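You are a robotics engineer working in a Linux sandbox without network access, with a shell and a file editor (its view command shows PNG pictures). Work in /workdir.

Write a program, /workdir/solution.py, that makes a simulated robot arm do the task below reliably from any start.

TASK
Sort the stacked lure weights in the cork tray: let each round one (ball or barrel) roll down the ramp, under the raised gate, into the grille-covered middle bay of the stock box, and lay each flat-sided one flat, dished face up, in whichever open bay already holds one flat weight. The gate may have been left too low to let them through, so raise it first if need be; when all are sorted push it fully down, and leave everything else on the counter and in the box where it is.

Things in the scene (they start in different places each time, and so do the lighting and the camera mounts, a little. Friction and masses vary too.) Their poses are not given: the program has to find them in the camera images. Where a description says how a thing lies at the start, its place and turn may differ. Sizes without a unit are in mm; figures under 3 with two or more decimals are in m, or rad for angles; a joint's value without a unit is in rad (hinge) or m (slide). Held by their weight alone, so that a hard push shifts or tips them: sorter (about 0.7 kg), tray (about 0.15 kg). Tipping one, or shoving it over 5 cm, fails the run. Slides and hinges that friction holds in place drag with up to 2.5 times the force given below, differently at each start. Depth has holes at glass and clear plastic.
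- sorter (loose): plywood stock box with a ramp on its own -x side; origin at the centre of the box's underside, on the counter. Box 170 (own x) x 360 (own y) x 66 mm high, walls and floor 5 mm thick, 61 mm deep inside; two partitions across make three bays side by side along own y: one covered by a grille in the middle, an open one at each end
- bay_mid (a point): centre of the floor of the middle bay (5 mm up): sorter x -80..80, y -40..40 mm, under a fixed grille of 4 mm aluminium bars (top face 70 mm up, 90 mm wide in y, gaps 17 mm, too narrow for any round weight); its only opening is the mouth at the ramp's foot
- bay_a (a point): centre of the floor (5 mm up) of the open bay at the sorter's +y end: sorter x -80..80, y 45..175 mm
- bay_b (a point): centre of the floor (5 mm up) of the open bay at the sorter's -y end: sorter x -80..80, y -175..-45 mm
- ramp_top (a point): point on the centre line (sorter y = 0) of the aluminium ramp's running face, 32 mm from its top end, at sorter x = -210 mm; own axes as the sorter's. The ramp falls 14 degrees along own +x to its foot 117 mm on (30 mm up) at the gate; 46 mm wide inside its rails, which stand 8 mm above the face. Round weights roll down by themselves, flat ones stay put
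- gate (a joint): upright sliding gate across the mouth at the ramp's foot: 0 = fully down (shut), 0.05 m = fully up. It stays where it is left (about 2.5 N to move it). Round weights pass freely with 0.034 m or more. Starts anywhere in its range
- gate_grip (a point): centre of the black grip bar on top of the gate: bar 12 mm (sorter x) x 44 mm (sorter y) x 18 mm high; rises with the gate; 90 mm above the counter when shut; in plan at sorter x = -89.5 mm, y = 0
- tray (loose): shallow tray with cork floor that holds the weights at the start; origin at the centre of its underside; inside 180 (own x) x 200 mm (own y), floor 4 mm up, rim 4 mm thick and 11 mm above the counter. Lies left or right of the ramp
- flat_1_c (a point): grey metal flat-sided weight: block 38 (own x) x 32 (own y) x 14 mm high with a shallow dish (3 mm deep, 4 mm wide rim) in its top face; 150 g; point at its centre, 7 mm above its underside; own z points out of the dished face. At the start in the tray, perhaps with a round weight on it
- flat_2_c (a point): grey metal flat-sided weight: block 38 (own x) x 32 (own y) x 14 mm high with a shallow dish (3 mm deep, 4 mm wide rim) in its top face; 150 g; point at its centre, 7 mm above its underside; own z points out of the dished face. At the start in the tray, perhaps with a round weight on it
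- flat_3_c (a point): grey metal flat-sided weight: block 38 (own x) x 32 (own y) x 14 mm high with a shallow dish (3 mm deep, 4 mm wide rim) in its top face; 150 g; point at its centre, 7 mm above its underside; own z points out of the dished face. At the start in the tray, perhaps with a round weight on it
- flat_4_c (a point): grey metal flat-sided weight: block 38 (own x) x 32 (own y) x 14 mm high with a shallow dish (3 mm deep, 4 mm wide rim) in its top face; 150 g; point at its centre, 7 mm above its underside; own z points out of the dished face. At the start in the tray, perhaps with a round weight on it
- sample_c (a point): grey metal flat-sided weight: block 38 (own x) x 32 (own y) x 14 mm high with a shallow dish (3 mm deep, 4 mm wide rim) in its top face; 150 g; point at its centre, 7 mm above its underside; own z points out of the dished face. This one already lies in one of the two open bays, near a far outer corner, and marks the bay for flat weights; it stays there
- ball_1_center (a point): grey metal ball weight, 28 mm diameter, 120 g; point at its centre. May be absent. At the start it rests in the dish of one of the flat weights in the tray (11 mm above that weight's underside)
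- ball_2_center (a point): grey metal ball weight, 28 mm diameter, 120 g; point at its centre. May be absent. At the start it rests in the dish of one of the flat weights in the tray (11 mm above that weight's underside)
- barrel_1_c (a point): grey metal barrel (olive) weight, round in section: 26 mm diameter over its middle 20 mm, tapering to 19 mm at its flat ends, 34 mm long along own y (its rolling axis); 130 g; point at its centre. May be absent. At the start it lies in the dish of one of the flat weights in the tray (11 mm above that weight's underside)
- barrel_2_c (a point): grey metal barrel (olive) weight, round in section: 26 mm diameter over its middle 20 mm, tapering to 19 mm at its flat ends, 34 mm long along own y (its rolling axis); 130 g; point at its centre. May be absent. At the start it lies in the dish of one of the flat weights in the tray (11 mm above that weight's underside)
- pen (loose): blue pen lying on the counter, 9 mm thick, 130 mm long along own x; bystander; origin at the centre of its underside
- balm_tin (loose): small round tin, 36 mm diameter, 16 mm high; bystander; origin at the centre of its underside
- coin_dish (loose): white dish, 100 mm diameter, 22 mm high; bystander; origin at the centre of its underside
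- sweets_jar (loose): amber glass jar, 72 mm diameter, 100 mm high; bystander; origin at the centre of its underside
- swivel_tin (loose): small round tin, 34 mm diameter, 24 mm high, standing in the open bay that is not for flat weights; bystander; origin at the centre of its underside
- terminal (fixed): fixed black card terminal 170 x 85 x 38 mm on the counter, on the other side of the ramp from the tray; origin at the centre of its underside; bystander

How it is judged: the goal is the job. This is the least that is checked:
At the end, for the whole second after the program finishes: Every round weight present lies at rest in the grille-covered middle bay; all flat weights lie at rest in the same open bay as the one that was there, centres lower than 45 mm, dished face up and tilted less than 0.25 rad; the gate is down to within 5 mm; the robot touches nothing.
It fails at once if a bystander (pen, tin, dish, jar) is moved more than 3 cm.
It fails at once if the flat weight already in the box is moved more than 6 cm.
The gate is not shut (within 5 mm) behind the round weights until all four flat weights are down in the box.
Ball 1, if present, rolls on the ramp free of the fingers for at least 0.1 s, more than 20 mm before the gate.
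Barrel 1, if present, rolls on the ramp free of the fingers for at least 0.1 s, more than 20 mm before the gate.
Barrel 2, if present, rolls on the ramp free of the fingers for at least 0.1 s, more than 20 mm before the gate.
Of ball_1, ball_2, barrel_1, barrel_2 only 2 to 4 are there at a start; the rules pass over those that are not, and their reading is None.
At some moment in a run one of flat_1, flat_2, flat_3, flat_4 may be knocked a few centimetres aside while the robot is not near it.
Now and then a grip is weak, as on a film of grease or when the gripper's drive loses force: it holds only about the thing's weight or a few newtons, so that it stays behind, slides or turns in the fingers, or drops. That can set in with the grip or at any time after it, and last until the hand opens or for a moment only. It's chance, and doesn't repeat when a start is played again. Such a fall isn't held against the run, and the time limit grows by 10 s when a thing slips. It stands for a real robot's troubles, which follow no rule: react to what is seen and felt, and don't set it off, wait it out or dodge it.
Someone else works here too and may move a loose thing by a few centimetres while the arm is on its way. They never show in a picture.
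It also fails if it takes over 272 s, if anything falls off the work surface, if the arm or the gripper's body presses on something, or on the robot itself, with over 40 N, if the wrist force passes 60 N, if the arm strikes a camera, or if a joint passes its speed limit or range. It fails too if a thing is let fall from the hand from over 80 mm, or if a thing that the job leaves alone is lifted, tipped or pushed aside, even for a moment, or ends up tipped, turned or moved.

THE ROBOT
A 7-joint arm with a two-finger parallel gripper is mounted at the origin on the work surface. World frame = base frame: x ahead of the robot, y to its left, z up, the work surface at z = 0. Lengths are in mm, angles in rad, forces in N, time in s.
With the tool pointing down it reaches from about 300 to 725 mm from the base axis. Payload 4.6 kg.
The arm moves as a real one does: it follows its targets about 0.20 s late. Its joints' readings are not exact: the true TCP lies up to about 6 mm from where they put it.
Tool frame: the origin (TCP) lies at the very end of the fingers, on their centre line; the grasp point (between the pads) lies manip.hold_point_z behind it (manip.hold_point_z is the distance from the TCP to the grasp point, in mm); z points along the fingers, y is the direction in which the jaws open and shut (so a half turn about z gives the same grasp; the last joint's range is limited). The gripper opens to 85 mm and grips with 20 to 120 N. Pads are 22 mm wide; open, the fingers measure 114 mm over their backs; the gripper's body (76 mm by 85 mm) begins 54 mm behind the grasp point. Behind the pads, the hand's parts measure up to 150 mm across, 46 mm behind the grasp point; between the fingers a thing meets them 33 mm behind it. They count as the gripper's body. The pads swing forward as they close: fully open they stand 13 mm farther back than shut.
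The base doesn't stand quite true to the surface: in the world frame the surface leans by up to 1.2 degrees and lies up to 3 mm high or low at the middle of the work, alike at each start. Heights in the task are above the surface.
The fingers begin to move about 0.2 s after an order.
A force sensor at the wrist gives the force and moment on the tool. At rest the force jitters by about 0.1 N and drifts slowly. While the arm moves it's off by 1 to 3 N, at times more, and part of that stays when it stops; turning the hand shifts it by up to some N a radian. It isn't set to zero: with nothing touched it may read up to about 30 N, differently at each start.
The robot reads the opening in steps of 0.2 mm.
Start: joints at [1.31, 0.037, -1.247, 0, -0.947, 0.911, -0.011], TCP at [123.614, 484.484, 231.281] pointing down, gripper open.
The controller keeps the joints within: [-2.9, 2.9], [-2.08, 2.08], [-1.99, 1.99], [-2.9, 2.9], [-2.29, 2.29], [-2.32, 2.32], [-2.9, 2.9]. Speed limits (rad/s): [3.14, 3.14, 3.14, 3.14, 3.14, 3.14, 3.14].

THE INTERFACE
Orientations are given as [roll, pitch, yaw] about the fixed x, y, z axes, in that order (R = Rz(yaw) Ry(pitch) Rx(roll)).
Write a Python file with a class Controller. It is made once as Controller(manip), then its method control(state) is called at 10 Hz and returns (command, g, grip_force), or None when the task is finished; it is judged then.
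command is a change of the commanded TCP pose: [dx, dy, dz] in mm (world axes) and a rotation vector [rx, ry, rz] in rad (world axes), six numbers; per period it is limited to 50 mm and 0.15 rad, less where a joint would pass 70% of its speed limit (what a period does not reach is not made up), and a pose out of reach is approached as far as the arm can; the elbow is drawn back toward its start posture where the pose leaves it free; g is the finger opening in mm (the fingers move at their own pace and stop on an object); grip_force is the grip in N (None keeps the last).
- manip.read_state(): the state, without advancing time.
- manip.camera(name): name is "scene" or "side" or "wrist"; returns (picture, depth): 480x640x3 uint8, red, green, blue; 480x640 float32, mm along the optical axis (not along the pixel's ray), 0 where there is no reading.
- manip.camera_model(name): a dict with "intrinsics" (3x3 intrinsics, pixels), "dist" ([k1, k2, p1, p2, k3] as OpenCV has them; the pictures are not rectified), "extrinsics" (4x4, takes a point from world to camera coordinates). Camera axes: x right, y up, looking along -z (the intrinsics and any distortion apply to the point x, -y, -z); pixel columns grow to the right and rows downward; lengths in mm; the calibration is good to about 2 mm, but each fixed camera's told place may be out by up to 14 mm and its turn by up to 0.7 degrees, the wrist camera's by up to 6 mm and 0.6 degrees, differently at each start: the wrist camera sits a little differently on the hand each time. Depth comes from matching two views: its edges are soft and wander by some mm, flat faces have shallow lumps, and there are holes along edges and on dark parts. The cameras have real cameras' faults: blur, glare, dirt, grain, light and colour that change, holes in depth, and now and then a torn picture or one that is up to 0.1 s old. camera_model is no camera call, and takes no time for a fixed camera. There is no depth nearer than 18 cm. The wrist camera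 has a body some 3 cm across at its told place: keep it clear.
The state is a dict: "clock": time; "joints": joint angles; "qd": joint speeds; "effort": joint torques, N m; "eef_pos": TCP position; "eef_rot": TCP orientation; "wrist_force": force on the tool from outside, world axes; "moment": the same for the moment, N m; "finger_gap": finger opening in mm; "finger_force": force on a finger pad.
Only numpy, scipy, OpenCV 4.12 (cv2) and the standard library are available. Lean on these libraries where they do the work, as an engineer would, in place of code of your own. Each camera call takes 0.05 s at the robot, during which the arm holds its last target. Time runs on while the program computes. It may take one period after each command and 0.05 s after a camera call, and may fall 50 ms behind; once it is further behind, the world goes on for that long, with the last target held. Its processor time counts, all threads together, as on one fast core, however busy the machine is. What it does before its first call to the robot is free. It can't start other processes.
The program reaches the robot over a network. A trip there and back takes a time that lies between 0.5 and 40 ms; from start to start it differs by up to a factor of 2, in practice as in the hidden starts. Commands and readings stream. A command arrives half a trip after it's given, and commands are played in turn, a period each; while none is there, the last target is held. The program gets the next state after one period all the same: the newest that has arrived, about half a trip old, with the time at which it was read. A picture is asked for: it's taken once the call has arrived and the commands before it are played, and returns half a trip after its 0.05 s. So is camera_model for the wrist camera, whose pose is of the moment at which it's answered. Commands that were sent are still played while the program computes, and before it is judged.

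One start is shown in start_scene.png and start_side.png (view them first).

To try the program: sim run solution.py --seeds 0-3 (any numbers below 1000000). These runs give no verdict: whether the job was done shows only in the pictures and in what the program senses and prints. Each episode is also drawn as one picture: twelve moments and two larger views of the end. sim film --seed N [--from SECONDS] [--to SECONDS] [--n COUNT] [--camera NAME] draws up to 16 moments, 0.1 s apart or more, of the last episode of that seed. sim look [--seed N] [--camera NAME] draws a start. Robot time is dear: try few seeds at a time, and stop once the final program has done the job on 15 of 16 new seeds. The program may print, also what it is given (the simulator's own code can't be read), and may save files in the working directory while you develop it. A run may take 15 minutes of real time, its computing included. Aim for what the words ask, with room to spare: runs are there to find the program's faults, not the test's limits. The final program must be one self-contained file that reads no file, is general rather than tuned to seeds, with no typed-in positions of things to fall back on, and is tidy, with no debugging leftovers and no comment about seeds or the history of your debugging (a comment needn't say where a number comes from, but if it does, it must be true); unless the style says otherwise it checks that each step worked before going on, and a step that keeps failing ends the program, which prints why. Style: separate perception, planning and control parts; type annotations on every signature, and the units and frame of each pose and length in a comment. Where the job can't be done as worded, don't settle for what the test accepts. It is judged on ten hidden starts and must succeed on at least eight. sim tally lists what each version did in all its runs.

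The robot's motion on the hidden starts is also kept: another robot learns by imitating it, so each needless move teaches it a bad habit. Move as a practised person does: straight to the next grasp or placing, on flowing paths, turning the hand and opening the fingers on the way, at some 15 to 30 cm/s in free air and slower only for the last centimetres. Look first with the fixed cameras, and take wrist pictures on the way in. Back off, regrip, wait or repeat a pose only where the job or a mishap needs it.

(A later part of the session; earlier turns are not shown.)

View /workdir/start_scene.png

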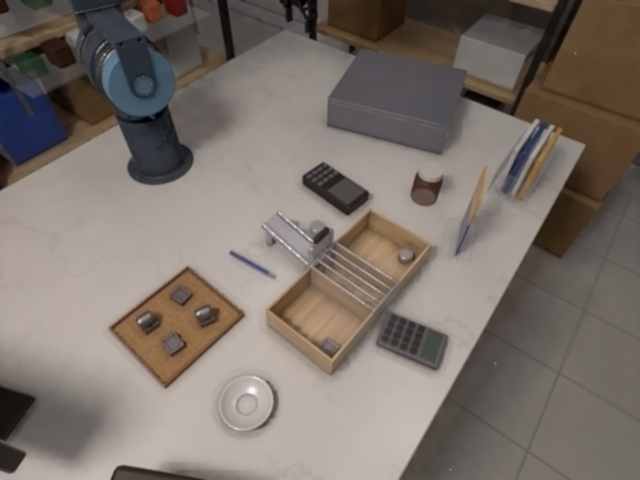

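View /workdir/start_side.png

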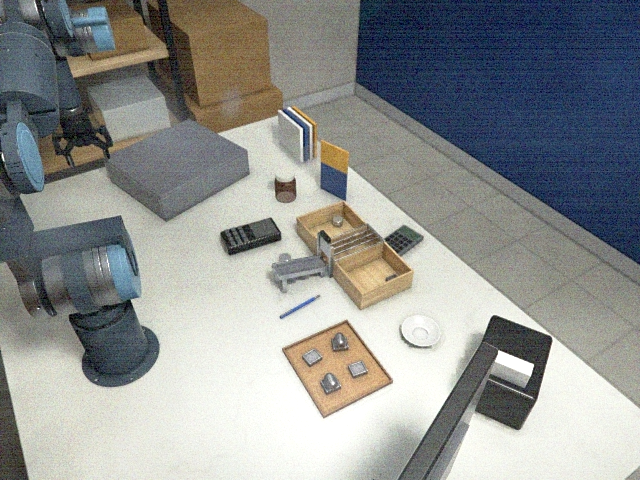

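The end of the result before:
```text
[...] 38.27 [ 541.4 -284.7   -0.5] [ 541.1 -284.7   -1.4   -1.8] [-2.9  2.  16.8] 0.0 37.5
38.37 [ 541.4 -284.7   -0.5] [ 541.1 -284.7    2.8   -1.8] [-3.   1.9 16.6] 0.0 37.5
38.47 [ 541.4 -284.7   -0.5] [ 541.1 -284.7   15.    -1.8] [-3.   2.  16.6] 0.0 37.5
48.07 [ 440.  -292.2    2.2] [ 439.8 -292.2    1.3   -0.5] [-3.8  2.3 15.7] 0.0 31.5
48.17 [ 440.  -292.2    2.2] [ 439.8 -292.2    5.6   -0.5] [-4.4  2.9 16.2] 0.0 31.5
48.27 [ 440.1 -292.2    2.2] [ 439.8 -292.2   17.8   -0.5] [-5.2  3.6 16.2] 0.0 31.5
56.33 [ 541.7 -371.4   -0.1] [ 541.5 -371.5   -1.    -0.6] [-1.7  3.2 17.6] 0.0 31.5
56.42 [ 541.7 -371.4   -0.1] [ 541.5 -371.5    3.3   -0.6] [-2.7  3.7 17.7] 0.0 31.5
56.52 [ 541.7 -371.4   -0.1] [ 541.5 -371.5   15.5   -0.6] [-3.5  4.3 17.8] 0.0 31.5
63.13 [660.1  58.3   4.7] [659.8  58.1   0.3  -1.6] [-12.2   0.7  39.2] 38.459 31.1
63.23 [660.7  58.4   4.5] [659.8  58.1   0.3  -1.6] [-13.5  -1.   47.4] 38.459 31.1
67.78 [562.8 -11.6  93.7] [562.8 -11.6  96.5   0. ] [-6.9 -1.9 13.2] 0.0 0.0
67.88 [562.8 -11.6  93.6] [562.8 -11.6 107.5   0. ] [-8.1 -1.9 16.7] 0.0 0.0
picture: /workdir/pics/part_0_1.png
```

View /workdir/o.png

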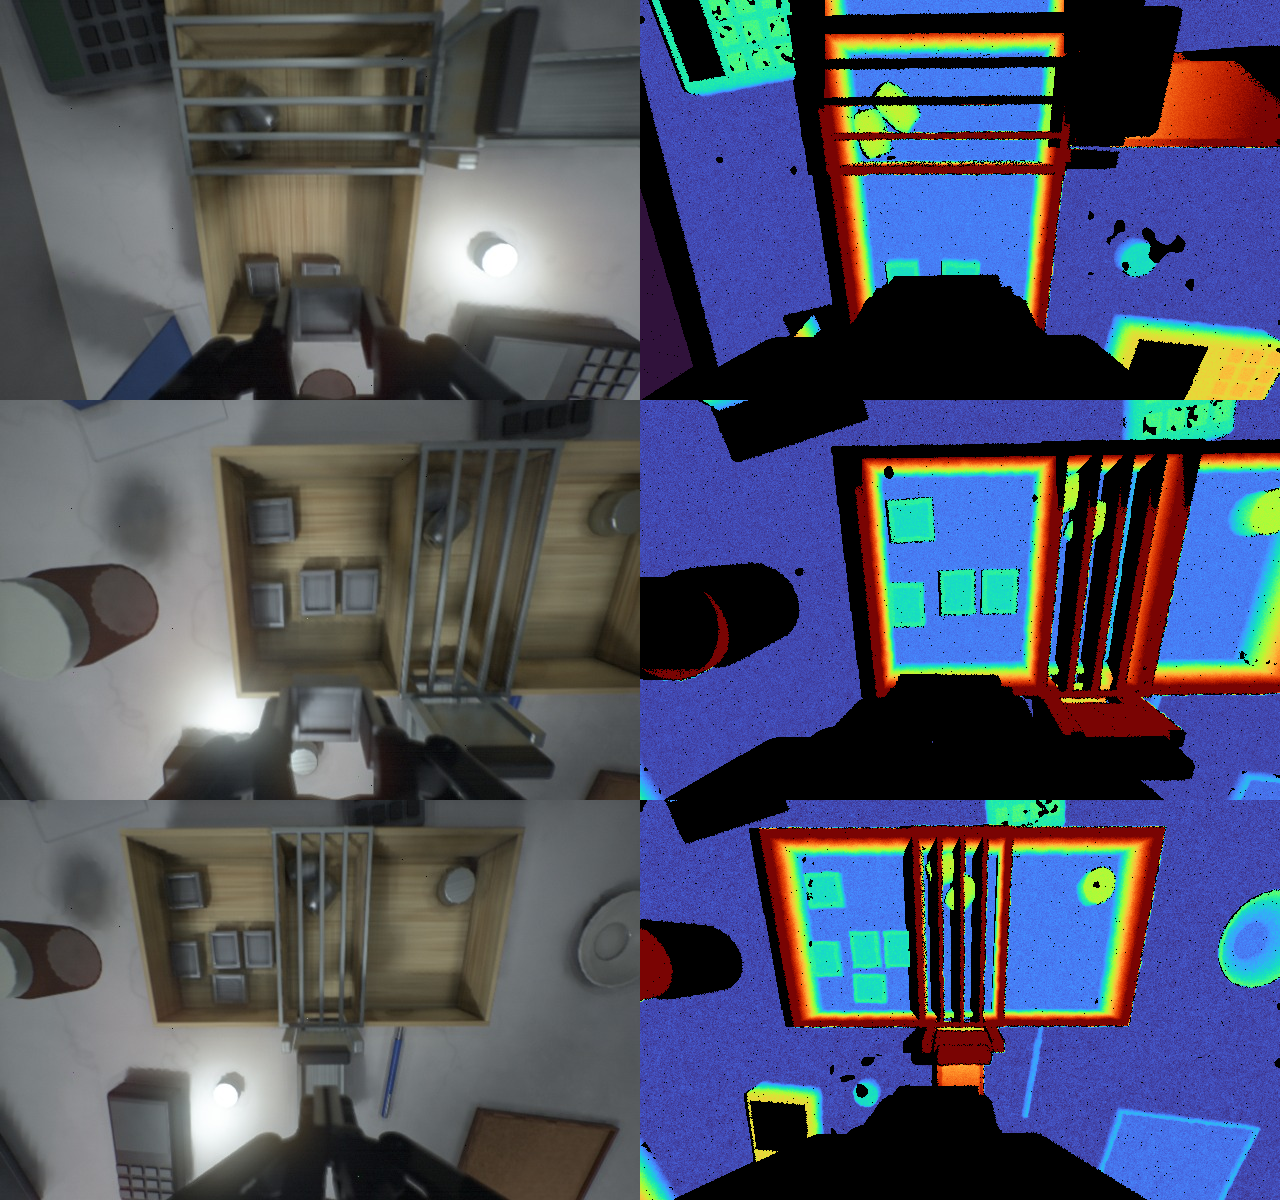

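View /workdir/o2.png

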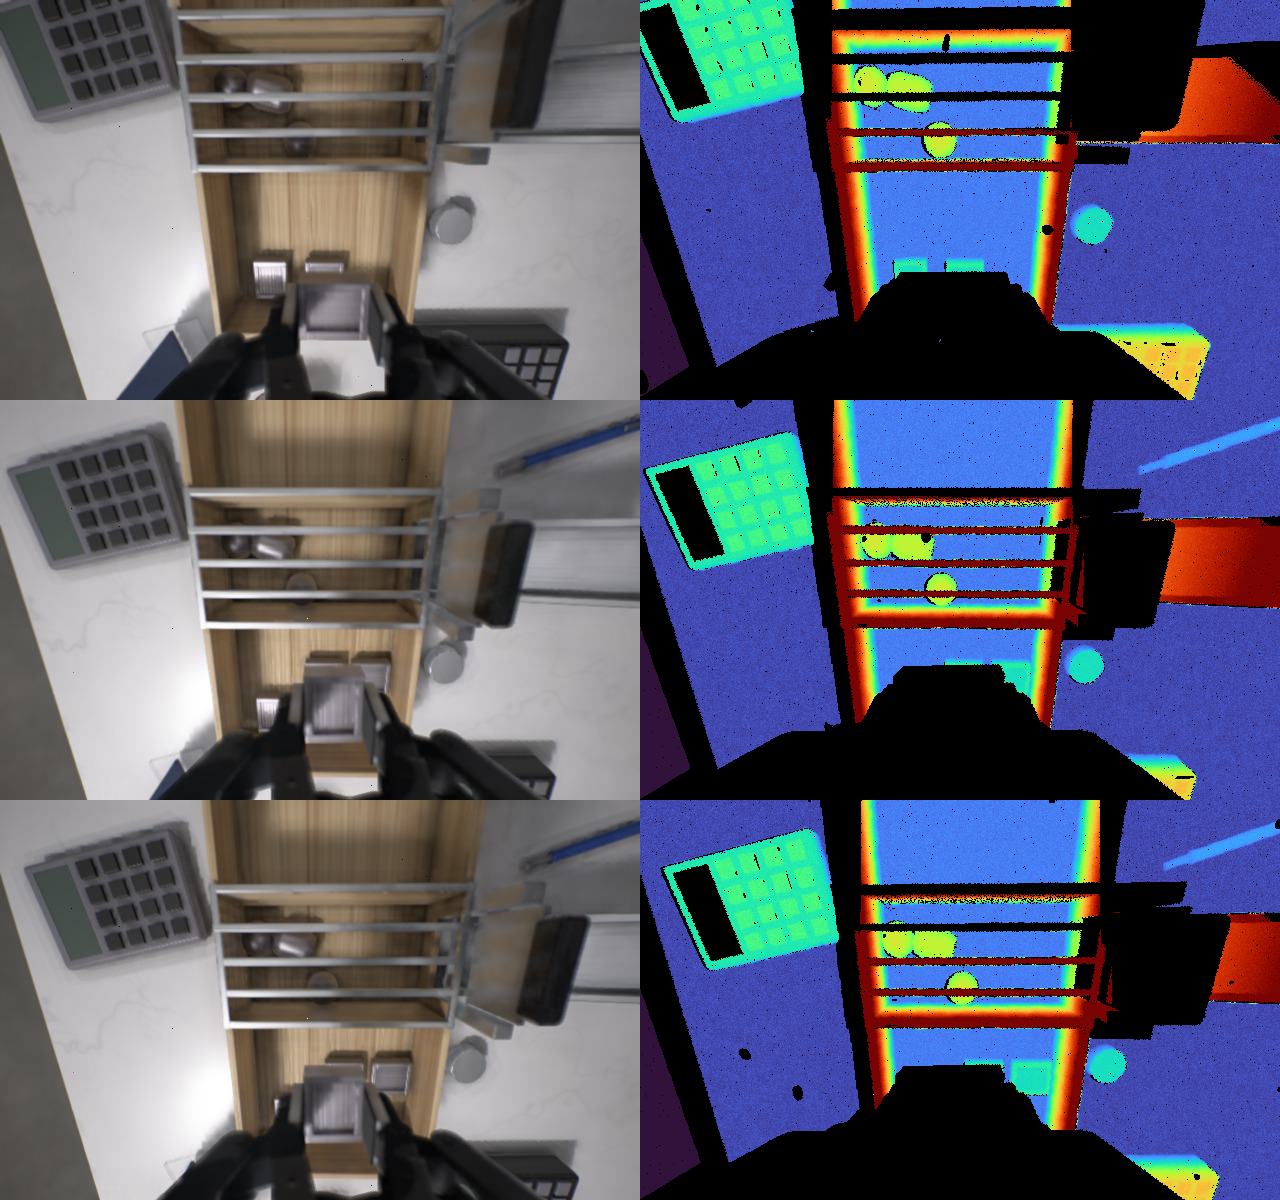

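```bash
cd /workdir; python3 - <<'E'
from rp import *
np.set_printoptions(precision=2)
d=run('1568478')
for st,c,g in d['log']:
    if 62.4<st['clock']<63.9 or 55.9<st['clock']<56.9: print('%.2f'%st['clock'],st['eef_pos'],c[2:],st['wrist_force'],st['moment'],g,'%.1f %.1f'%(st['finger_gap'],st['finger_force']))
for f in('1568478','1567053','1570518'):
  L=run(f)['log'];a=np.array([[c[3]-np.arctan2(c[1],c[0]),*st['joints'],np.abs(st['eef_pos']-c[:3]).max()] for st,c,g in L]);print(a[a[:,0].argmin()],a[a[:,0].argmax()],a.min(0),a.max(0))
T=[]
for i in(22,31):
  v,s=view(d,i);p=v.points[(v.points[:,2]>45)&(v.points[:,2]<61)];L=s.local(p[:,:2]);im=np.zeros((500,800,3),np.uint8)
  k=(abs(L[:,0])<120)&(abs(L[:,1])<195);im[(250-2*L[k,0]).astype(int),(400-2*L[k,1]).astype(int)]=255;T.append(im)
cv2.imwrite('o.png',np.hstack(T))
E
```

View /workdir/o.png

```text
55.92 [ 541.48 -371.24   11.98] [-0.97 -0.58] [ 7.54 -0.16  0.84] [ 0.   -0.08  0.03] 0.0 52.0 0.0
56.02 [ 541.44 -371.25    4.89] [-0.97 -0.58] [ 7.46 -0.97  0.78] [-0.   -0.1   0.04] 0.0 52.0 0.0
56.12 [ 541.51 -371.28    1.46] [-0.97 -0.58] [ 7.07 -0.92 -0.06] [-0.01 -0.09  0.04] 0.0 52.0 0.0
56.23 [ 541.64 -371.36    0.21] [-0.97 -0.58] [ 7.23 -0.56  0.4 ] [-0.01 -0.09  0.03] 0.0 41.2 0.0
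56.33 [ 541.71 -371.43   -0.08] [-0.97 -0.58] [ 5.4   2.65 17.54] [0.63 0.23 0.04] 0.0 31.5 22.2
56.42 [ 541.73 -371.42   -0.08] [ 3.25 -0.58] [ 4.34  3.14 17.66] [0.73 0.46 0.04] 0.0 31.5 22.2
56.52 [ 541.73 -371.43   -0.09] [15.47 -0.58] [ 3.52  3.69 17.71] [0.81 0.62 0.04] 0.0 31.5 22.2
56.62 [ 541.68 -371.4     0.26] [34.36 -0.58] [ 6.91 -0.53 -1.44] [-0.   -0.08  0.03] 0.0 31.5 20.4
56.73 [ 541.19 -371.06    5.56] [57.87 -0.58] [ 7.33 -0.87 -2.22] [ 0.01 -0.07  0.05] 0.0 31.5 20.4
56.83 [ 541.33 -371.16   18.35] [83.47 -0.59] [ 7.39 -0.81 -1.8 ] [-0.01 -0.09  0.04] 0.0 31.5 20.4
62.43 [660.01  58.3   78.77] [32.18 -1.56] [ 7.67  0.14 -0.73] [-0.01 -0.08  0.06] 0.0 31.5 22.2
62.53 [660.01  58.32  62.94] [19.86 -1.56] [ 7.35 -1.12 -0.69] [-0.02 -0.08  0.06] 0.0 31.6 11.7
62.63 [659.99  58.33  47.67] [10.19 -1.56] [ 6.94 -0.58 -0.86] [ 0.   -0.08  0.06] 0.0 31.1 26.5
62.73 [659.95  58.32  33.73] [ 3.65 -1.56] [ 7.35 -0.1  -1.53] [-0.01 -0.07  0.06] 0.0 31.1 26.5
62.83 [659.92  58.31  21.82] [ 0.54 -1.56] [ 6.87 -1.15 -0.56] [-0.01 -0.08  0.06] 0.0 31.1 26.5
62.93 [659.87  58.3   12.45] [ 0.29 -1.56] [ 7.47  0.25 -0.93] [-0.01 -0.08  0.06] 0.0 31.1 26.5
63.03 [659.84  58.3    6.08] [ 0.29 -1.56] [ 6.2  -0.63 -0.79] [-0.   -0.08  0.05] 38.459 31.1 26.5
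63.13 [660.13  58.35   4.73] [ 0.29 -1.56] [-5.14  0.06 39.1 ] [0.03 2.75 0.05] 38.459 31.1 30.7
63.23 [660.71  58.37   4.52] [ 0.29 -1.56] [-6.47 -1.54 47.33] [-0.25  3.08  0.06] 38.459 31.1 31.8
63.33 [660.99  58.38   2.02] [ 4.04 -1.56] [ 7.19 -0.75  0.08] [-0.01 -0.09  0.06] 38.459 38.3 0.0
63.43 [660.27  58.36   0.84] [15.02 -1.56] [ 6.96 -0.3   0.45] [-0.01 -0.09  0.06] 38.459 38.5 0.0
63.53 [660.12  58.33   1.08] [32.44 -1.56] [ 6.98 -0.74 -0.13] [-0.   -0.09  0.05] 38.459 38.5 0.0
63.63 [659.37  58.27   6.15] [55.03 -1.56] [ 6.62 -0.1  -0.57] [-0.01 -0.06  0.06] 38.459 38.5 0.0
63.73 [659.66  58.28  17.89] [81.17 -1.55] [ 7.47 -0.67  0.45] [ 0.   -0.08  0.07] 0.0 38.5 0.0
63.83 [660.04  58.32  35.25] [108.98  -1.52] [ 7.25 -0.32  0.1 ] [-0.01 -0.09  0.05] 0.0 38.5 0.0
[-1.77  0.18  0.5  -0.95 -0.   -0.7   0.99  1.73 21.65] [ 1.6  -0.03  0.24 -1.24  0.   -0.82  0.84 -1.61 29.8 ] [-1.77 -0.61 -0.23 -1.71 -0.   -1.07  0.57 -1.61  0.28] [ 1.6   1.31  0.65 -0.84  0.   -0.61  1.07  1.77 88.95]
[-2.23 -0.48 -0.13 -1.54 -0.   -1.01  0.71  2.19 52.65] [ 1.27  0.02  0.13 -1.31  0.   -0.89  0.81 -0.93 23.68] [-2.23 -0.87 -0.62 -1.95 -0.   -1.33  0.47 -1.27  0.23] [ 1.27  1.31  0.94 -0.38  0.   -0.42  1.41  2.21 88.01]
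[-1.56 -0.07  0.44 -1.15  0.   -0.72  0.84  1.55 47.57] [ 1.91 -0.59  0.13 -1.41  0.   -0.86  0.74 -1.79 16.43] [-1.56 -0.84 -0.6  -1.94 -0.   -1.29  0.5  -1.92  0.62] [ 1.91  1.31  0.51 -1.07  0.   -0.67  0.92  1.55 90.55]
```

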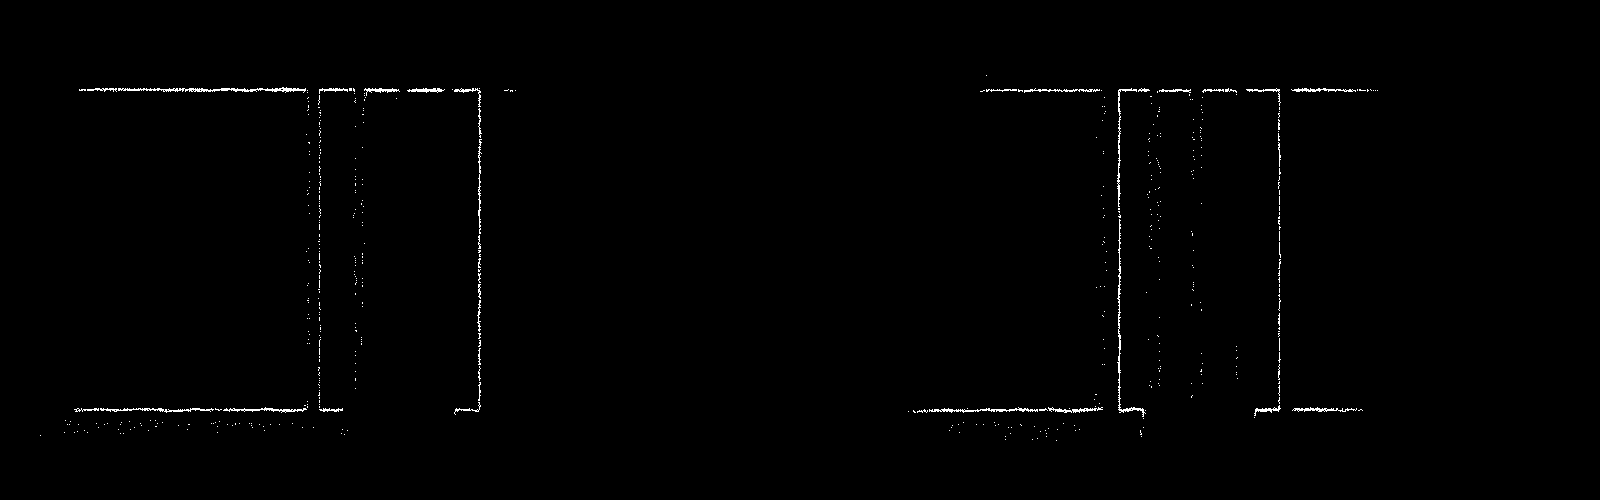

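```bash
cd /workdir; python3 - <<'E'
from ed import *
# --- perception
sub(A,"(1, GRILLE_Y, 1))])","(1, GRILLE_Y, 1),\n    (1, GRILLE_Y - WALL, -1))])")
sub(A,"p = p[(box_distance(p, BOX_X, BOX_Y) < max(reach, 25)) & (np.abs(p[:, 1]) > GRILLE_Y - 2)]",
"p = p[(box_distance(p, BOX_X, BOX_Y) < max(reach, 25)) & ((np.abs(p[:, 1]) > 43) | (p[:, 0] > -70))]")
between(A,'def count_rounds','def stuck_on_ramp','')
sub(A,'''    points, found = points[points[:, 2] > 8], []
''','''    points = points[points[:, 2] > 8]
    points, found = points[points[:, 2] > sorter.support(points[:, :2]) + 8], []
''')
sub(A,'''        fit, top = None, float(h[index])
        if (away < 19).sum() > 40:
            top = float(np.percentile(points[away < 19, 2], 90))
''','''        fit, top = None, float(h[index])
        if (away < 17).sum() > 40:
            top = float(np.percentile(points[away < 17, 2], 85))
''')
between(A,'def fit_flat','def part_hidden','''def match_flat(solid: Array) -> tuple[int, int, int, float]:
    """Best fit of a flat weight's outline to a 1 mm grid of 1 (solid), -1 (empty) and 0 (unknown).

    Returns the index of its turn, the row and column of the stencil's corner, and the agreement (up to 1).
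    """
    scores = {k: cv2.matchTemplate(solid, FLAT_SHAPES[k], cv2.TM_CCORR) for k in range(0, 60, 5)}
    coarse = max(scores, key=lambda k: scores[k].max())
    for k in (coarse + np.array([-2, -1, 1, 2, 28, 29, 31, 32])) % 60:
        scores[k] = cv2.matchTemplate(solid, FLAT_SHAPES[k], cv2.TM_CCORR)
    k = max(scores, key=lambda k: scores[k].max())
    i, j = peak(scores[k])
    return k, i, j, float(scores[k].max() / (np.abs(FLAT_SHAPES[k] * solid[i:i + 57, j:j + 57]).sum() + 1))


def fit_flat(view: View, xy: Array, top: float) -> tuple[str, Array, float, float] | None:
    """Kind, centre (mm, map frame), yaw and top of a flat weight lying dish up near a map point."""
    play = 12
    h = view.section(xy, top - 2, 28 + play)
    solid = np.select([h < top - 5.2, h < top + 3.2, h > top], [-1, 1, -0.3], 0).astype(np.float32)
    k, i, j, agreement = match_flat(solid)
    h, on_top = h[i:i + 57, j:j + 57], solid[i:i + 57, j:j + 57] > 0
    rim, dish = h[(np.abs(FLAT_EDGES[k] + 2) < 1.3) & on_top], h[(FLAT_EDGES[k] < -7) & on_top]
    if agreement < 0.72 or len(rim) < 60 or len(dish) > 30 and np.median(rim) - np.median(dish) < 1.3:
        return None
    return "flat", xy + [i - play, j - play], float(FLAT_YAWS[k]), float(np.median(rim))


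def flat_under(view: View, weight: Weight) -> Weight:
    """The flat weight on which a round one sits, from its corners that stick out."""
    play, top = 8, weight.top - HEIGHT[weight.kind] + 3
    h = view.section(weight.xy, top - 2, 28 + play)
    k, i, j, agreement = match_flat(np.select([h < top - 5.5, h < top + 3], [-1, 1], 0).astype(np.float32))
    return Weight("flat", weight.xy + [i - play, j - play], float(FLAT_YAWS[k]), top, 5.0 if agreement > 0.72 else 10.0)


''')
between(A,'def seen_empty','def stuck_on_ramp','''def seen_empty(view: View, sorter: Sorter, xy: Array) -> bool:
    """Whether the view shows bare floor at a map point."""
    points = view.near(xy, 7.0)
    return len(points) > 30 and bool(np.mean(points[:, 2] - sorter.support(points[:, :2]) < 8) > 0.8)


def relief(view: View, sorter: Sorter) -> Array:
    """Height (mm) over WORK_AREA of what stands on the counter or on the sorter's surfaces."""
    rise = view.points[:, 2] - sorter.support(view.points[:, :2])
    return WORK_AREA.filled(view.points[:, :2], rise.clip(0), 4.0)


''')
sub(A,'''    def add(self, view: View, climb: float) -> None:
        """Take in a view made while rising or sinking at `climb` mm/s, unless it seems to be stale."""
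        xy = view.pose[:2, 3]
        if self.samples and abs(climb) > 15:
            z, spread = self.at(xy)
            if abs(view.counter(xy) - z) > 1.5 + 1.5 * spread:
                return
        self.samples.append((xy.copy(), view.plane, 0.6 + 0.006 * abs(climb)))
''','''    def add(self, view: View, climb: float) -> None:
        """Take in a view made while rising or sinking at `climb` mm/s."""
        self.samples.append((view.pose[:2, 3].copy(), view.plane, 0.6 + 0.006 * abs(climb)))
''')
# --- planning
sub(B,"< 2.3]","< 2.7]")
sub(B,'''    """The grasp with room round it and least turning from yaw `now` and on to yaw `after` (mod pi).
''','''    """The grasp with room round it and least turning of the hand, from yaw `now` and on to yaw `after`.
''')
sub(B,"""        yaw = nearest_yaw(yaw, np.pi, now, weight.xy)
        cost = side_cost + 0.5 * abs(yaw - now) + 0.6 * abs(wrap(yaw - after, np.pi))""","""        yaw = nearest_yaw(yaw, np.pi, (now + after) / 2, weight.xy)
        cost = side_cost + 0.5 * abs(yaw - now) + 0.6 * abs(yaw - after)""")
sub(B,"Spot = tuple[float, float, float, float]    # as a slot, and the h (mm) that the weight is laid on",
"Spot = tuple[float, float, float, float, float]     # as a slot, then the h laid on and the drop to it, mm")
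between(B,'def plan_bay','def ease','''def plan_bay(load: Load, sorter: Sorter, side: int, things: list[Weight], fixed: Array,
             chosen: Spot | None) -> tuple[Goal, Spot]:
    """Where to lay a flat weight, among `things` in the bay and `fixed` obstacle points (map frame).

    That is the spot already chosen while it is free, else the first free slot, else a free spot on
    the floor, else one that the fingers reach from just above the others, else on top of another.
    The camera is turned to the bay's far or outer side, where the weights laid before lie.
    """
    obstacles = np.vstack([fixed[sorter.in_bay(fixed[:, :2], side, -110.0)]] + [w.outline() for w in things])
    gap, across = load.width + 7, 70.0 - load.width

    def option(spot: Spot) -> tuple[float, Goal, Spot]:
        """Clearance (mm) and goal for laying it at a spot."""
        x, y, jaws, floor, drop = spot
        centre = sorter.place((x, side * (BAY_Y + y)))
        yaw = sorter.yaw + side * (np.pi / 2 - jaws)
        goal = Goal(centre - turn(yaw) @ [load.shift, 0], floor + load.below + drop, yaw, 135.0, load.width, gap)
        higher = obstacles[obstacles[:, 2] > floor + 2]
        room = box_distance((higher[:, :2] - centre) @ turn(yaw), across / 2, load.width / 2).min()
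        if room < 0 or any(np.linalg.norm(w.xy - centre) < 20 and w.top > floor + 2 for w in things):
            return 0.0, goal, spot
        return min(room, hand_clearance(obstacles, goal.xy, yaw, goal.tip, gap), ROOM), goal, spot

    groups = [([chosen] if chosen else [], 1.0)]        # spots, and the clearance they need
    groups += [([(x + d * np.sin(jaws), y + d * np.cos(jaws), jaws, WALL, DROP) for d in (0, 2, -2, 4, -4)], 2.5)
               for x, y, jaws in SLOTS]
    groups += [([(x, y, 0.0, WALL, drop) for x in range(-24, 25, 8) for y in range(-40, 41, 8)]
                + [(x, y, np.pi / 2, WALL, drop) for x in range(-56, 57, 8) for y in (0, -4, 4, -8, 8)], 2.5)
               for drop in (DROP, HEIGHT["flat"] - load.below + 2.5)]
    groups.append(([(sorter.local(w.xy)[0], side * sorter.local(w.xy)[1] - BAY_Y, jaws, w.top, DROP)
                    for w in things if w.kind == "flat" and w.top < WALL + 18 for jaws in (0.0, np.pi / 2)], 2.5))
    for spots, need in groups:
        room, goal, spot = max(map(option, spots), key=lambda o: o[0], default=(0.0, None, None))
        if room > need:
            return goal, spot
    raise Failure("no room left in the bay for a flat weight")


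''')
sub(B,"RELEASE_X = -205.0 ","DROP = 2.0                              # a flat weight is let go this far above the floor, mm\nRELEASE_X = -205.0 ")
sub(B,"    shift: float    # of its centre from the TCP along tool x, mm\n","    shift: float    # of its centre from the TCP along tool x, mm\n    slid: bool = False      # the grip was felt to give, so it may hang lower\n")
sub(B,'''def plan_ramp(load: Load, sorter: Sorter, now: float) -> Goal:''','''def plan_ramp(load: Load, sorter: Sorter, now: float, rough: bool) -> Goal:''')
sub(B,"load.width, load.width + 14)","load.width, load.width + 14, rough)")
s=open(A).read();a=s.index('def wrap(');b=s.index('def box_distance');open(A,'w').write(s[:a]+s[b:])
sub(A,"from scipy.optimize","from scipy.interpolate import CubicSpline\nfrom scipy.optimize")
E
cat > c_ctrl.py <<'E'

# ======================================================================================
# Control
# ======================================================================================

Steps = Generator[None, None, Any]      # a routine that yields once per period
GRIP = 20.0                             # N; light, so that a weight that meets the floor early can slide
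GATE_GRIP = 70.0                        # N; firm, so that the gate's drag cannot tilt the box
SHARP = 8.0                             # mm; a view or sighting with a larger error is only a rough one
TRIES = 4                               # of any one step


class Dropped(Exception):
    """The fingers have closed on nothing while carrying."""


class Scene:
    """What is known of the things on the counter, kept up to date from the pictures."""

    def __init__(self, views: list[View], hand: Array) -> None:
        """Start from the fixed cameras' views, the sharper one first, with the hand over a map point."""
        guess = search_sorter(views)
        fits = [(view, pose) for view in views if (pose := refine_sorter(view, guess)) is not None]
        if not fits:
            raise Failure("the stock box was not recognised")
        self.sorter = Sorter(np.mean([p.xy for _, p in fits], axis=0), float(np.mean([p.yaw for _, p in fits])))
        self.sorter_error = views[0].error      # mm
        openings = [g for view, pose in fits if (g := gate_opening(view, pose)) is not None]
        self.gate = openings[0] if openings else 0.0        # how far it is up, mm
        # The tin in the other bay stands 10 mm taller than the flat weight that marks ours.
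        tin_side = np.nanmean([corner_height(v, p, 1) - corner_height(v, p, -1) for v, p in fits] + [0.0])
        self.side = -1 if tin_side > 0 else 1               # sign of sorter y of the bay for flat weights
        self.loose = max((rough_weights(view, pose) for view, pose in fits), key=len)
        if not self.loose:
            raise Failure("no weights were found in the tray")
        for weight in self.loose:
            weight.xy = weight.xy + self.sorter.xy - fits[0][1].xy
        self.rounds = sum(w.kind in ROUND for w in self.loose)
        self.in_bay: list[Weight] = []                      # what lies in the bay for flat weights
        self.level = CounterLevel()
        self.before = [relief(view, self.sorter) for view in views]
        cells = WORK_AREA.position(np.indices(self.before[0].shape).reshape(2, -1).T)
        for grid in self.before:
            for weight in self.loose:
                grid.ravel()[np.linalg.norm(cells - weight.xy, axis=1) < 50] = 0
        h = self.before[0].ravel()
        along = np.clip(cells @ hand / (hand @ hand), 0, 1)
        robot = np.linalg.norm(cells - along[:, None] * hand, axis=1) < 200
        tall = (h > 25) & (h < 350) & ~robot & (self.sorter.distance(cells) > 30)
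        self.clutter = np.c_[cells, h][tall][::3]           # tall bystanders, mm, map frame

    def fixtures(self) -> Array:
        """Points (N x 3, mm, map frame) on the sorter's top edges and on tall bystanders."""
        edges = sorter_edges(self.gate)
        return np.vstack([np.c_[self.sorter.place(edges[:, :2]), edges[:, 2]], self.clutter])

    def flats_in_bay(self) -> int:
        """How many flat weights lie dish up in their bay, one on top of another counting for both."""
        return sum(round((w.top - WALL) / HEIGHT["flat"]) for w in self.in_bay if w.kind == "flat")

    def see_sorter(self, view: View) -> bool:
        """Update the sorter's pose from a wrist view; False if the view does not show it."""
        pose = refine_sorter(view, self.sorter)
        if pose is None:
            return False
        if view.error < SHARP or self.sorter_error > SHARP:
            for weight in self.in_bay:
                weight.xy = pose.place(self.sorter.local(weight.xy))
                weight.yaw += pose.yaw - self.sorter.yaw
            self.sorter, self.sorter_error = pose, min(view.error, SHARP)
        return True

    def see_weights(self, view: View, centre: Array, reach: float) -> list[Weight]:
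        """Update the weights within `reach` mm of a map point; returns the loose ones seen."""
        found = [self.better(w) for w in find_weights(view, self.sorter, centre, reach)]
        laid = [w for w in found if self.sorter.in_bay(w.xy, self.side) and w.kind not in ROUND]
        loose = [w for w in found if w.kind != "other" and w not in laid]
        laid = [w for w in laid if w.kind == "flat" or w.error < SHARP]
        self.in_bay = laid + self.unseen(self.in_bay, laid, view, 25.0)
        self.loose = loose + self.unseen(self.loose, loose + laid, view, 35.0)
        return loose

    def see_bay(self, view: View) -> None:
        """Update what lies in the bay for flat weights from a wrist view."""
        self.see_weights(view, self.sorter.place((0.0, self.side * BAY_Y)), 80.0)

    def better(self, new: Weight) -> Weight:
        """A sighting, or in its place an earlier and clearly better one that it bears out."""
        return next((w for w in self.loose + self.in_bay
                     if w.error + 4 < new.error and abs(w.top - new.top) < 5
                     and np.linalg.norm(w.xy - new.xy) < new.error), new)

    def unseen(self, known: list[Weight], found: list[Weight], view: View, reach: float) -> list[Weight]:
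        """The known things that the view neither shows within `reach` mm nor shows to be gone."""
        return [w for w in known if all(np.linalg.norm(w.xy - f.xy) > reach for f in found)
                and not (view.error < SHARP and seen_empty(view, self.sorter, w.xy))]

    def see_ramp(self, view: View) -> None:
        """Note, from a fixed camera, a round weight that has stopped on the ramp."""
        x = stuck_on_ramp(view, refine_sorter(view, self.sorter) or self.sorter)
        if x is not None:
            print("A round weight seems to have stopped on the ramp.")
            self.loose.append(Weight("ball", self.sorter.place((x, 0.0)), 0.0, ramp_face(x) + 28, view.error))

    def see_strays(self, views: list[View]) -> None:
        """Note, from the fixed cameras, weight-sized heaps that were not there before."""
        for view, before in zip(views, self.before):
            h = relief(view, refine_sorter(view, self.sorter) or self.sorter)
            new = (cv2.dilate(h, disc(2)) < 55) & (h > cv2.dilate(before, disc(2)) + 6)
            for heap in heaps(h * new, view, 6):
                known = any(np.linalg.norm(heap.xy - w.xy) < 40 for w in self.loose)
                if not known and not self.sorter.in_bay(heap.xy, self.side, -15.0):
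                    self.loose.append(heap)

    def dismiss(self, weight: Weight) -> None:
        """Forget a supposed weight that a close look did not bear out, and search there no more."""
        self.loose = [w for w in self.loose if w is not weight]
        centre = np.rint((weight.xy - WORK_AREA.corner) / WORK_AREA.cell).astype(int)[::-1].tolist()
        for before in self.before:
            cv2.circle(before, centre, 6, 55.0, -1)

    def next_weight(self, xy: Array) -> Weight | None:
        """The loose weight to take next: round ones first, the nearest to a map point."""
        return min(self.loose, key=lambda w: (w.kind not in ROUND, np.linalg.norm(w.xy - xy)), default=None)


class Controller:
    """Runs the job as one routine that is resumed each period."""

    def __init__(self, manip: Any) -> None:
        self.manip = manip
        self.routine = self.job()
        self.state: dict[str, Any] = {}
        self.past: deque[dict[str, Any]] = deque(maxlen=6)      # the latest states
        self.motion: Motion | None = None
        self.gap, self.grip = 85.0, GRIP        # finger orders, mm and N
        self.load: Load | None = None
        self.cameras: dict[str, Camera] = {}
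        self.mount = np.eye(4)                  # wrist camera in the tool frame, mm
        self.scene: Scene | None = None
        self.rolled = self.laid = 0             # weights let go on the ramp and in the bay
        self.ramp_used = False                  # since it was last seen to be clear
        self.sorter_misses = 0                  # wrist views in a row that did not show it

    def control(self, state: dict[str, Any]) -> tuple[list[float], float, float] | None:
        """One period: the change of TCP pose (mm, rad, world axes), finger opening (mm) and grip (N)."""
        self.state = state
        self.past.append(state)
        if self.motion is None:
            self.motion = Motion(np.r_[state["eef_pos"], state["eef_rot"][2]])
        try:
            next(self.routine)
        except StopIteration:
            return None
        except Failure as reason:
            print(f"Stopped: {reason}.")
            return None
        dx, dy, dz, dyaw = self.motion.step().tolist()
        return [dx, dy, dz, 0.0, 0.0, dyaw], self.gap, self.grip

    # ---- pictures ----

    def fixed_view(self, name: str) -> View:
        """A view from a fixed camera."""
        model = self.manip.camera_model(name)
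        if name not in self.cameras:
            self.cameras[name] = Camera(model)
        return View(self.cameras[name], np.linalg.inv(model["extrinsics"]), *self.manip.camera(name), 15.0)

    def fixed_views(self) -> list[View]:
        """A view from each fixed camera, the sharper one first."""
        return [self.fixed_view("scene"), self.fixed_view("side")]

    def calibrate(self) -> None:
        """Find how the wrist camera sits on the hand, which is still and open."""
        model = self.manip.camera_model("wrist")
        camera = self.cameras["wrist"] = Camera(model)
        tool = rigid(np.r_[self.state["eef_pos"], self.state["eef_rot"]])
        told = np.linalg.inv(tool) @ np.linalg.inv(model["extrinsics"])
        for _ in range(TRIES):
            rgb, depth = self.manip.camera("wrist")
            mount = calibrate_mount(camera, told, rgb, self.state["finger_gap"])
            if mount is not None:
                self.mount = mount
                self.scene.level.add(View(camera, tool @ mount, rgb, depth, 1.0), 0.0)
                return
        raise Failure("the fingers were not recognised in the wrist picture")

    def wrist_view(self) -> View:
        """A wrist view, placed where the moving hand was when it was taken.

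        That is 0.05 s before it comes back. A picture that is up to 0.1 s older gives itself away,
        while the hand rises or sinks, by showing the counter at the wrong height.
        """
        rgb, depth = self.manip.camera("wrist")
        self.past.append(self.manip.read_state())
        times, index = np.unique([s["clock"] for s in self.past], return_index=True)
        poses = np.array([np.r_[s["eef_pos"], s["eef_rot"]] for s in self.past])[index]
        track = CubicSpline(times, np.c_[poses[:, :3], np.unwrap(poses[:, 3:], axis=0)])
        moments = times[-1] - 0.05 - np.linspace(0, 0.11, 23)
        speed = track(moments[0], 1)
        error = float(0.5 + 0.05 * (np.linalg.norm(speed[:2]) + 100 * abs(speed[5])))
        view = View(self.cameras["wrist"], rigid(track(moments[0])) @ self.mount, rgb, depth, error)
        level, spread = self.scene.level.at(view.pose[:2, 3])
        too_high = view.counter(view.pose[:2, 3]) - level
        if abs(speed[2]) > 15 and abs(too_high) > 0.8 + 1.5 * spread:
            moment = moments[np.abs(track(moments)[:, 2] - track(moments[0])[2] + too_high).argmin()]
            if moment < moments[0]:
                return View(self.cameras["wrist"], rigid(track(moment)) @ self.mount, rgb, depth, error)
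        self.scene.level.add(view, float(speed[2]))
        return view

    def look_at_sorter(self, view: View) -> bool:
        """Follow the sorter in a wrist view; once it is lost there, find it with the fixed cameras."""
        if self.scene.see_sorter(view):
            self.sorter_misses = 0
            return True
        self.sorter_misses += view.error < SHARP
        if self.sorter_misses > 1:
            self.motion.halt()
            self.scene.sorter, self.scene.sorter_error = search_sorter(self.fixed_views()), 15.0
            self.sorter_misses = 0
        return False

    def look_at_gate(self, view: View) -> bool:
        """Update the sorter and the gate's opening from a wrist view above the gate."""
        if not self.look_at_sorter(view):
            return False
        opening = gate_opening(view, self.scene.sorter)
        if opening is not None and view.error < SHARP:
            self.scene.gate = opening
        return opening is not None

    # ---- moves ----

    def tick(self) -> Steps:
        """Let one period pass, minding the load."""
        yield
        if self.load is not None:
            squeeze = self.load.width - self.state["finger_gap"]
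            if squeeze > 9:
                raise Dropped
            self.load.slid |= abs(squeeze) > 0.3 or self.state["finger_force"] < 0.7 * GRIP

    def until(self, time: float) -> Steps:
        """Go on until the commands have reached a time (s)."""
        while self.motion.time < time - PERIOD / 2:
            yield from self.tick()

    def finish(self, limit: float = np.inf) -> Steps:
        """Play out the strokes; returns False if cut short by an upward push of over `limit` N.

        A load that has slid in the fingers hangs lower, so it is not taken as far down.
        """
        rest = self.state["wrist_force"][2]
        while self.motion.strokes:
            if self.load is not None and self.load.slid and not self.load.sag:
                self.load.sag = 8.0 if self.load.kind == "flat" else 3.0
                self.motion.add([0, 0, self.load.sag, 0], 0.0, 2 * PERIOD)
            yield from self.tick()
            if self.state["wrist_force"][2] - rest > limit:
                self.motion.halt()
                self.motion.add([0, 0, self.state["eef_pos"][2] + 1 - self.motion.pose[2], 0], 0.0, PERIOD)
                yield from self.tick()
                return False
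        return True

    def hand_pose(self, goal: Goal) -> Array:
        """The hand pose (mm, rad, world frame) that puts the fingertips at the goal."""
        return np.r_[goal.xy, self.scene.level.at(goal.xy)[0] + goal.tip - tip_setback(goal.width), goal.yaw]

    def fly(self, xy: Array, h: float, yaw: float) -> tuple[float, float, float]:
        """Start an arc to a height (mm) over a map point; returns the times of `plan_flight`."""
        counter = self.scene.level.at(xy)[0]
        return plan_flight(self.motion, np.r_[xy, counter + h, yaw], self.scene.fixtures()[::2], counter)

    def approach(self, plan: Callable[[float], Goal | None], look: Callable[[View], bool], what: str) -> Steps:
        """Fly to a goal and start down to it in one sweep, steering by wrist pictures on the way in.

        `plan` gives the goal for a hand at a yaw, and `look` takes in a view and says if it showed
        the goal. Returns the goal while the descent still runs, or None if there no longer is one.
        """
        blind = 0
        for _ in range(2 * TRIES):
            goal = plan(self.motion.pose[3])
            if goal is None:
                return None
            start = self.motion.time
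            delay, duration, ready = self.fly(goal.xy, goal.hover + 25 * min(blind, 2), goal.yaw)
            yield from self.until(start + delay)
            if self.load is None:
                self.gap = goal.gap
            if duration > 1.0 and (goal.rough or self.scene.level.at(goal.xy)[1] > 1.5):
                yield from self.until(start + delay + duration - 0.35)
                look(self.wrist_view())
                goal = plan(self.motion.goal()[3])
                if goal is None or np.linalg.norm(goal.xy - self.motion.goal()[:2]) > 50 or not self.motion.strokes:
                    self.motion.halt()
                    continue
                change = (self.hand_pose(goal) - self.motion.goal()) * [1, 1, 0, 1]
                time = max(0.4, abs(change[3]) / TURN_SPEED)
                self.motion.add(change, 0.0, time)
                ready = max(ready, self.motion.time - start + time - 0.2)
            yield from self.until(start + ready)
            depth = self.hand_pose(goal)[2] - self.motion.goal()[2]
            self.motion.add([0, 0, depth, 0], 0.0, max(0.9, -depth / SINK_SPEED))
            yield from self.until(self.motion.time + 0.4)
            seen = look(self.wrist_view())
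            goal = plan(self.motion.goal()[3])
            seen = seen and goal is not None and (blind > 0 or not goal.rough)
            if seen:
                change = self.hand_pose(goal) - self.motion.goal()
                if np.linalg.norm(change[:2]) < 7 and abs(change[2]) < 8 and abs(change[3]) < 0.2:
                    self.motion.add(change, 0.0, 0.4)
                    if self.load is None:
                        self.gap = goal.gap
                    return goal
            blind += not seen
            self.motion.halt()
        raise Failure(f"the wrist camera could not make out {what}")

    def close(self, force: float) -> Steps:
        """Close the fingers with a force (N) until they stop; returns their opening (mm)."""
        self.gap, self.grip = 0.0, force
        gaps = []
        while len(gaps) < 25 and (len(gaps) < 3 or gaps[-2] - gaps[-1] > 0.5 or gaps[0] - gaps[-1] < 1):
            yield
            gaps.append(self.state["finger_gap"])
            if self.ramp_used:          # the arm has to wait here anyway
                self.ramp_used = False
                self.scene.see_ramp(self.fixed_view("scene"))
        return gaps[-1]

    def release(self, gap: float) -> Steps:
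        """Open the fingers to `gap` mm, and go on as soon as they are letting go."""
        held, self.load, self.gap = self.state["finger_gap"], None, gap
        for _ in range(20):
            yield
            if self.state["finger_gap"] > min(held + 1.5, gap - 1):
                return
        raise Failure("the fingers did not open")

    # ---- the job ----

    def raise_gate(self) -> Steps:
        """Pull the gate up by its bar if it is too low, and check that it stayed up."""
        scene = self.scene

        def plan(now: float) -> Goal | None:
            """Pads across the bar's thickness, between the posts."""
            if scene.gate >= GATE_ENOUGH:
                return None
            xy = scene.sorter.place((GATE_X, 0.0))
            yaw = nearest_yaw(scene.sorter.yaw + np.pi / 2, np.pi, now, xy)
            top = BAR_TOP + scene.gate
            return Goal(xy, top - 15, yaw, max(top + 60, 165.0), BAR_THICK, 34.0, scene.sorter_error > SHARP)

        for _ in range(TRIES):
            goal = yield from self.approach(plan, self.look_at_gate, "the gate")
            if goal is None:
                return
            if (yield from self.finish(12.0)) and abs((yield from self.close(GATE_GRIP)) - BAR_THICK) < 5:
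                self.motion.add([0, 0, GATE_RAISED - scene.gate, 0], 0.0, 0.4 + (GATE_RAISED - scene.gate) / 90)
                yield from self.finish()
                yield
            yield from self.release(goal.gap)
            self.motion.add([0, 0, scene.level.at(goal.xy)[0] + 195 - self.motion.pose[2], 0], 0.0, 0.5)
            yield from self.until(self.motion.time + 0.6)
            self.look_at_gate(self.wrist_view())
        if scene.gate < GATE_ENOUGH:
            raise Failure("the gate would not stay up")

    def pick(self, near: Array) -> Steps:
        """Grasp the next loose weight, near a map point; returns it, or None if that did not work."""
        scene = self.scene
        weight, view, room, looks = scene.next_weight(near), None, np.inf, 0
        to_bay = scene.sorter.yaw + scene.side * (np.pi / 2 - SLOTS[min(self.laid, len(SLOTS) - 1)][2])

        def plan(now: float) -> Goal | None:
            """The grasp for the weight now nearest to where the chosen one was."""
            nonlocal weight, room
            weight = scene.next_weight(weight.xy) if weight else None
            if weight is None:
                return None
            others = [w.outline() for w in scene.loose + scene.in_bay if w is not weight]
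            goal, room = plan_grasp(weight, np.vstack([scene.fixtures(), weight.around] + others), now, scene.sorter,
                                    to_bay if weight.kind == "flat" else scene.sorter.yaw)
            return goal

        def look(new: View) -> bool:
            """Whether the weight to take next is in this view; one that several looks miss is given up."""
            nonlocal view, looks
            view = new
            if scene.sorter_error > SHARP:
                scene.see_sorter(view)
            seen = scene.next_weight(weight.xy) in scene.see_weights(view, weight.xy, 125.0) if False else None
            return seen

        def look(new: View) -> bool:
            """Whether the weight to take next is in this view; one that two looks miss is given up."""
            nonlocal view, looks
            view = new
            if scene.sorter_error > SHARP:
                scene.see_sorter(view)
            found = scene.see_weights(view, weight.xy, 125.0)
            looks = looks + (view.error < SHARP) if weight in scene.loose and weight not in found else 0
            if looks > 1:
                scene.dismiss(weight)
                looks = 0
            return scene.next_weight(weight.xy) in found

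        goal = yield from self.approach(plan, look, "the next weight")
        if goal is None:
            return None
        if room < 0:
            self.motion.halt()
            raise Failure(f"a {weight.kind} weight lies where the fingers cannot get round it")
        if not (yield from self.finish(12.0)):
            return None
        width = yield from self.close(GRIP)
        if min(abs(width - 2 * half) for half in HALF[weight.kind]) > 3.5:
            yield from self.release(max(goal.gap, width + 6))
            return None
        bottom = weight.top - HEIGHT[weight.kind]
        self.load = Load(weight.kind, width, goal.tip - bottom, float((weight.xy - goal.xy) @ turn(goal.yaw)[:, 0]))
        scene.loose.remove(weight)
        if weight.kind in ROUND and bottom - scene.sorter.support(weight.xy[None])[0] > 9:
            scene.loose.append(flat_under(view, weight))
        return weight

    def roll(self) -> Steps:
        """Let the round weight in the hand go on the ramp."""
        scene = self.scene
        goal = yield from self.approach(
            lambda now: plan_ramp(self.load, scene.sorter, now, scene.sorter_error > SHARP), self.look_at_sorter, "the ramp")
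        yield from self.finish(10.0)
        yield from self.release(goal.gap)
        self.rolled += 1
        self.ramp_used = True

    def lay(self) -> Steps:
        """Lay the flat weight in the hand in its bay."""
        scene, load, spot = self.scene, self.load, None

        def plan(now: float) -> Goal:
            """The place for it, kept to once chosen."""
            nonlocal spot
            goal, spot = plan_bay(load, scene.sorter, scene.side, scene.in_bay, scene.fixtures(), spot)
            return goal

        def look(view: View) -> bool:
            """Update the sorter and what lies in the bay."""
            seen = self.look_at_sorter(view)
            if seen and view.error < SHARP:
                scene.see_bay(view)
            return seen

        goal = yield from self.approach(plan, look, "the bay")
        yield from self.finish(10.0)
        yield from self.release(goal.gap)
        yaw = goal.yaw + (np.pi / 2 if load.width > 35 else 0)
        scene.in_bay.append(Weight("flat", goal.xy + turn(goal.yaw) @ [load.shift, 0], yaw, spot[3] + HEIGHT["flat"], 2.0))
        self.laid += 1

    def sort(self) -> Steps:
        """Carry off all the loose weights that are known of; one that slips is looked for and taken again."""
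        scene, misses, slipped = self.scene, 0, None
        while scene.loose:
            if misses > TRIES:
                raise Failure("a weight could not be picked up and kept hold of")
            weight = yield from self.pick(scene.sorter.place((RELEASE_X, 0.0)) if slipped is None else slipped)
            misses, slipped = misses + 1, None
            if weight is None:
                continue
            try:
                yield from self.roll() if weight.kind in ROUND else self.lay()
                misses = 0
            except Dropped:
                print(f"A {weight.kind} weight slipped from the fingers; looking for it.")
                self.motion.halt()
                self.load, self.gap = None, 50.0
                slipped = np.array(self.state["eef_pos"][:2])
                if np.linalg.norm(slipped - weight.xy) < 40:
                    slipped = weight.xy
                    scene.loose = [w for w in scene.loose if np.linalg.norm(w.xy - slipped) > 15]
                scene.loose.append(Weight(weight.kind, slipped, weight.yaw, weight.top, 20.0))
            if self.laid >= FLAT_COUNT and misses == 0:
                scene.loose = [w for w in scene.loose if w.kind in ROUND]

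    def shut_gate(self) -> Steps:
        """Check from above that all is sorted and, if so, press the gate down; returns whether it is shut."""
        scene, complete = self.scene, True

        def plan(now: float) -> Goal | None:
            """Shut fingertips on top of the bar, the camera over the box."""
            if scene.loose or not complete:
                return None
            return Goal(scene.sorter.place((GATE_X, 0.0)), BAR_TOP + scene.gate + 3, scene.sorter.yaw, 215.0, 0.0, 0.0)

        def look(view: View) -> bool:
            """Count the flat weights in their bay, the one that marked it included."""
            nonlocal complete
            seen = self.look_at_gate(view)
            if seen and view.error < SHARP:
                scene.see_bay(view)
                complete = scene.flats_in_bay() > FLAT_COUNT
            return seen

        goal = yield from self.approach(plan, look, "the gate")
        if goal is None:
            return False
        shut = scene.level.at(goal.xy)[0] + BAR_TOP
        self.motion.add([0, 0, shut + 2.5 - self.motion.goal()[2], 0], 0.1, 1.2)
        rest = self.state["wrist_force"][2]
        if (yield from self.finish(20.0)):
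            while self.state["wrist_force"][2] - rest < 11 and self.motion.pose[2] > shut - 3:
                self.motion.add([0, 0, -0.35, 0], 0.0, PERIOD)
                yield
        self.motion.add([0, 0, 60, 0], 0.0, 0.6)
        yield from self.finish()
        yield
        self.look_at_gate(self.wrist_view())
        return scene.gate < 3

    def job(self) -> Steps:
        """The whole job."""
        scene = self.scene = Scene(self.fixed_views(), self.motion.pose[:2])
        self.calibrate()
        for _ in range(TRIES):
            if scene.loose:
                yield from self.raise_gate()
                yield from self.sort()
            if self.rolled < scene.rounds or self.laid < FLAT_COUNT:
                scene.see_strays(self.fixed_views())
            if not scene.loose and (yield from self.shut_gate()):
                print(f"Done: {self.rolled} of {scene.rounds} round weights put on the ramp, none left lying about; "
                      f"{FLAT_COUNT} flat weights in their bay; gate shut.")
                return
            if not scene.loose:
                scene.see_strays(self.fixed_views())
        if scene.flats_in_bay() > FLAT_COUNT and not scene.loose:
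            raise Failure("the gate would not go down")
        raise Failure("not all weights were found lying as they should, so the gate is left open")
E
python3 - <<'E'
from ed import *
between(C,'''        def look(new: View) -> bool:
            """Whether the weight to take next is in this view; one that several''','''        def look(new: View) -> bool:
            """Whether the weight to take next is in this view; one that two''','')
sub(A,"@dataclass\nclass Weight:","@dataclass(eq=False)\nclass Weight:")
sub(A,"def box_distance",'''def rigid(pose: Array) -> Array:
    """4x4 form of a pose [x, y, z, roll, pitch, yaw] (mm, rad)."""
    matrix = np.eye(4)
    matrix[:3, :3], matrix[:3, 3] = Rotation.from_euler("xyz", pose[3:]).as_matrix(), pose[:3]
    return matrix


def box_distance''')
sub(B,"so it may hang lower\n","so it may hang lower\n    sag: float = 0.0        # allowed for that, mm\n")
sub(B,"weight.error > 6)","weight.error > SHARP)")
sub(C,"SHARP = 8.0                             # mm; a view or sighting with a larger error is only a rough one\n","")
sub(A,"FLAT_COUNT = 4\n","FLAT_COUNT = 4\nSHARP = 8.0         # mm; a view or sighting with a larger error is only a rough one\n")
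between('dbg.py','_cr=count_rounds','_sr=','''_fu=flat_under
def flat_under(v,g):
    r=_fu(v,g);_ev('  under',r.xy,int(np.degrees(r.yaw)),r.error);return r
''')
sub('dbg.py',"        s.log.append(","        if s.load is not None and s.load.slid and not hasattr(s.load,'told'): s.load.told=1;_ev('  SLID',st['finger_gap'],st['finger_force'])\n        s.log.append(")
E
sh mk.sh; sim run dev.py --seeds 1-4
```

```text
seed 1: ran (71.2 s, 1.43 s of it while the program computed)
  peaks (forces smoothed over 0.04 s; joint_speed as a share of its limit): {'wrist_N': 23.12, 'joint_speed': 0.51}; upsets: ['flat_3 knocked at 42.7 s']
  printed:
    Stopped: the wrist camera could not make out the next weight.
    LOG data/r1616609.pkl
seed 2: ran (1.53 s, 0.07 s of it while the program computed)
  peaks (forces smoothed over 0.04 s; joint_speed as a share of its limit): {'wrist_N': 0.03, 'joint_speed': 0.0}
  printed:
    Stopped: the stock box was not recognised.
    LOG data/r1604505.pkl
seed 3: ran (1.51 s, 0.06 s of it while the program computed)
  peaks (forces smoothed over 0.04 s; joint_speed as a share of its limit): {'wrist_N': 0.03, 'joint_speed': 0.0}
  printed:
    Stopped: the stock box was not recognised.
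    LOG data/r1604631.pkl
seed 4: ran (1.5 s, 0.05 s of it while the program computed)
  peaks (forces smoothed over 0.04 s; joint_speed as a share of its limit): {'wrist_N': 0.03, 'joint_speed': 0.0}
  printed:
    Stopped: the stock box was not recognised.
    LOG data/r1604630.pkl
seed 1 drawn, picture: /workdir/pics/film_23_1.png
4 run
```

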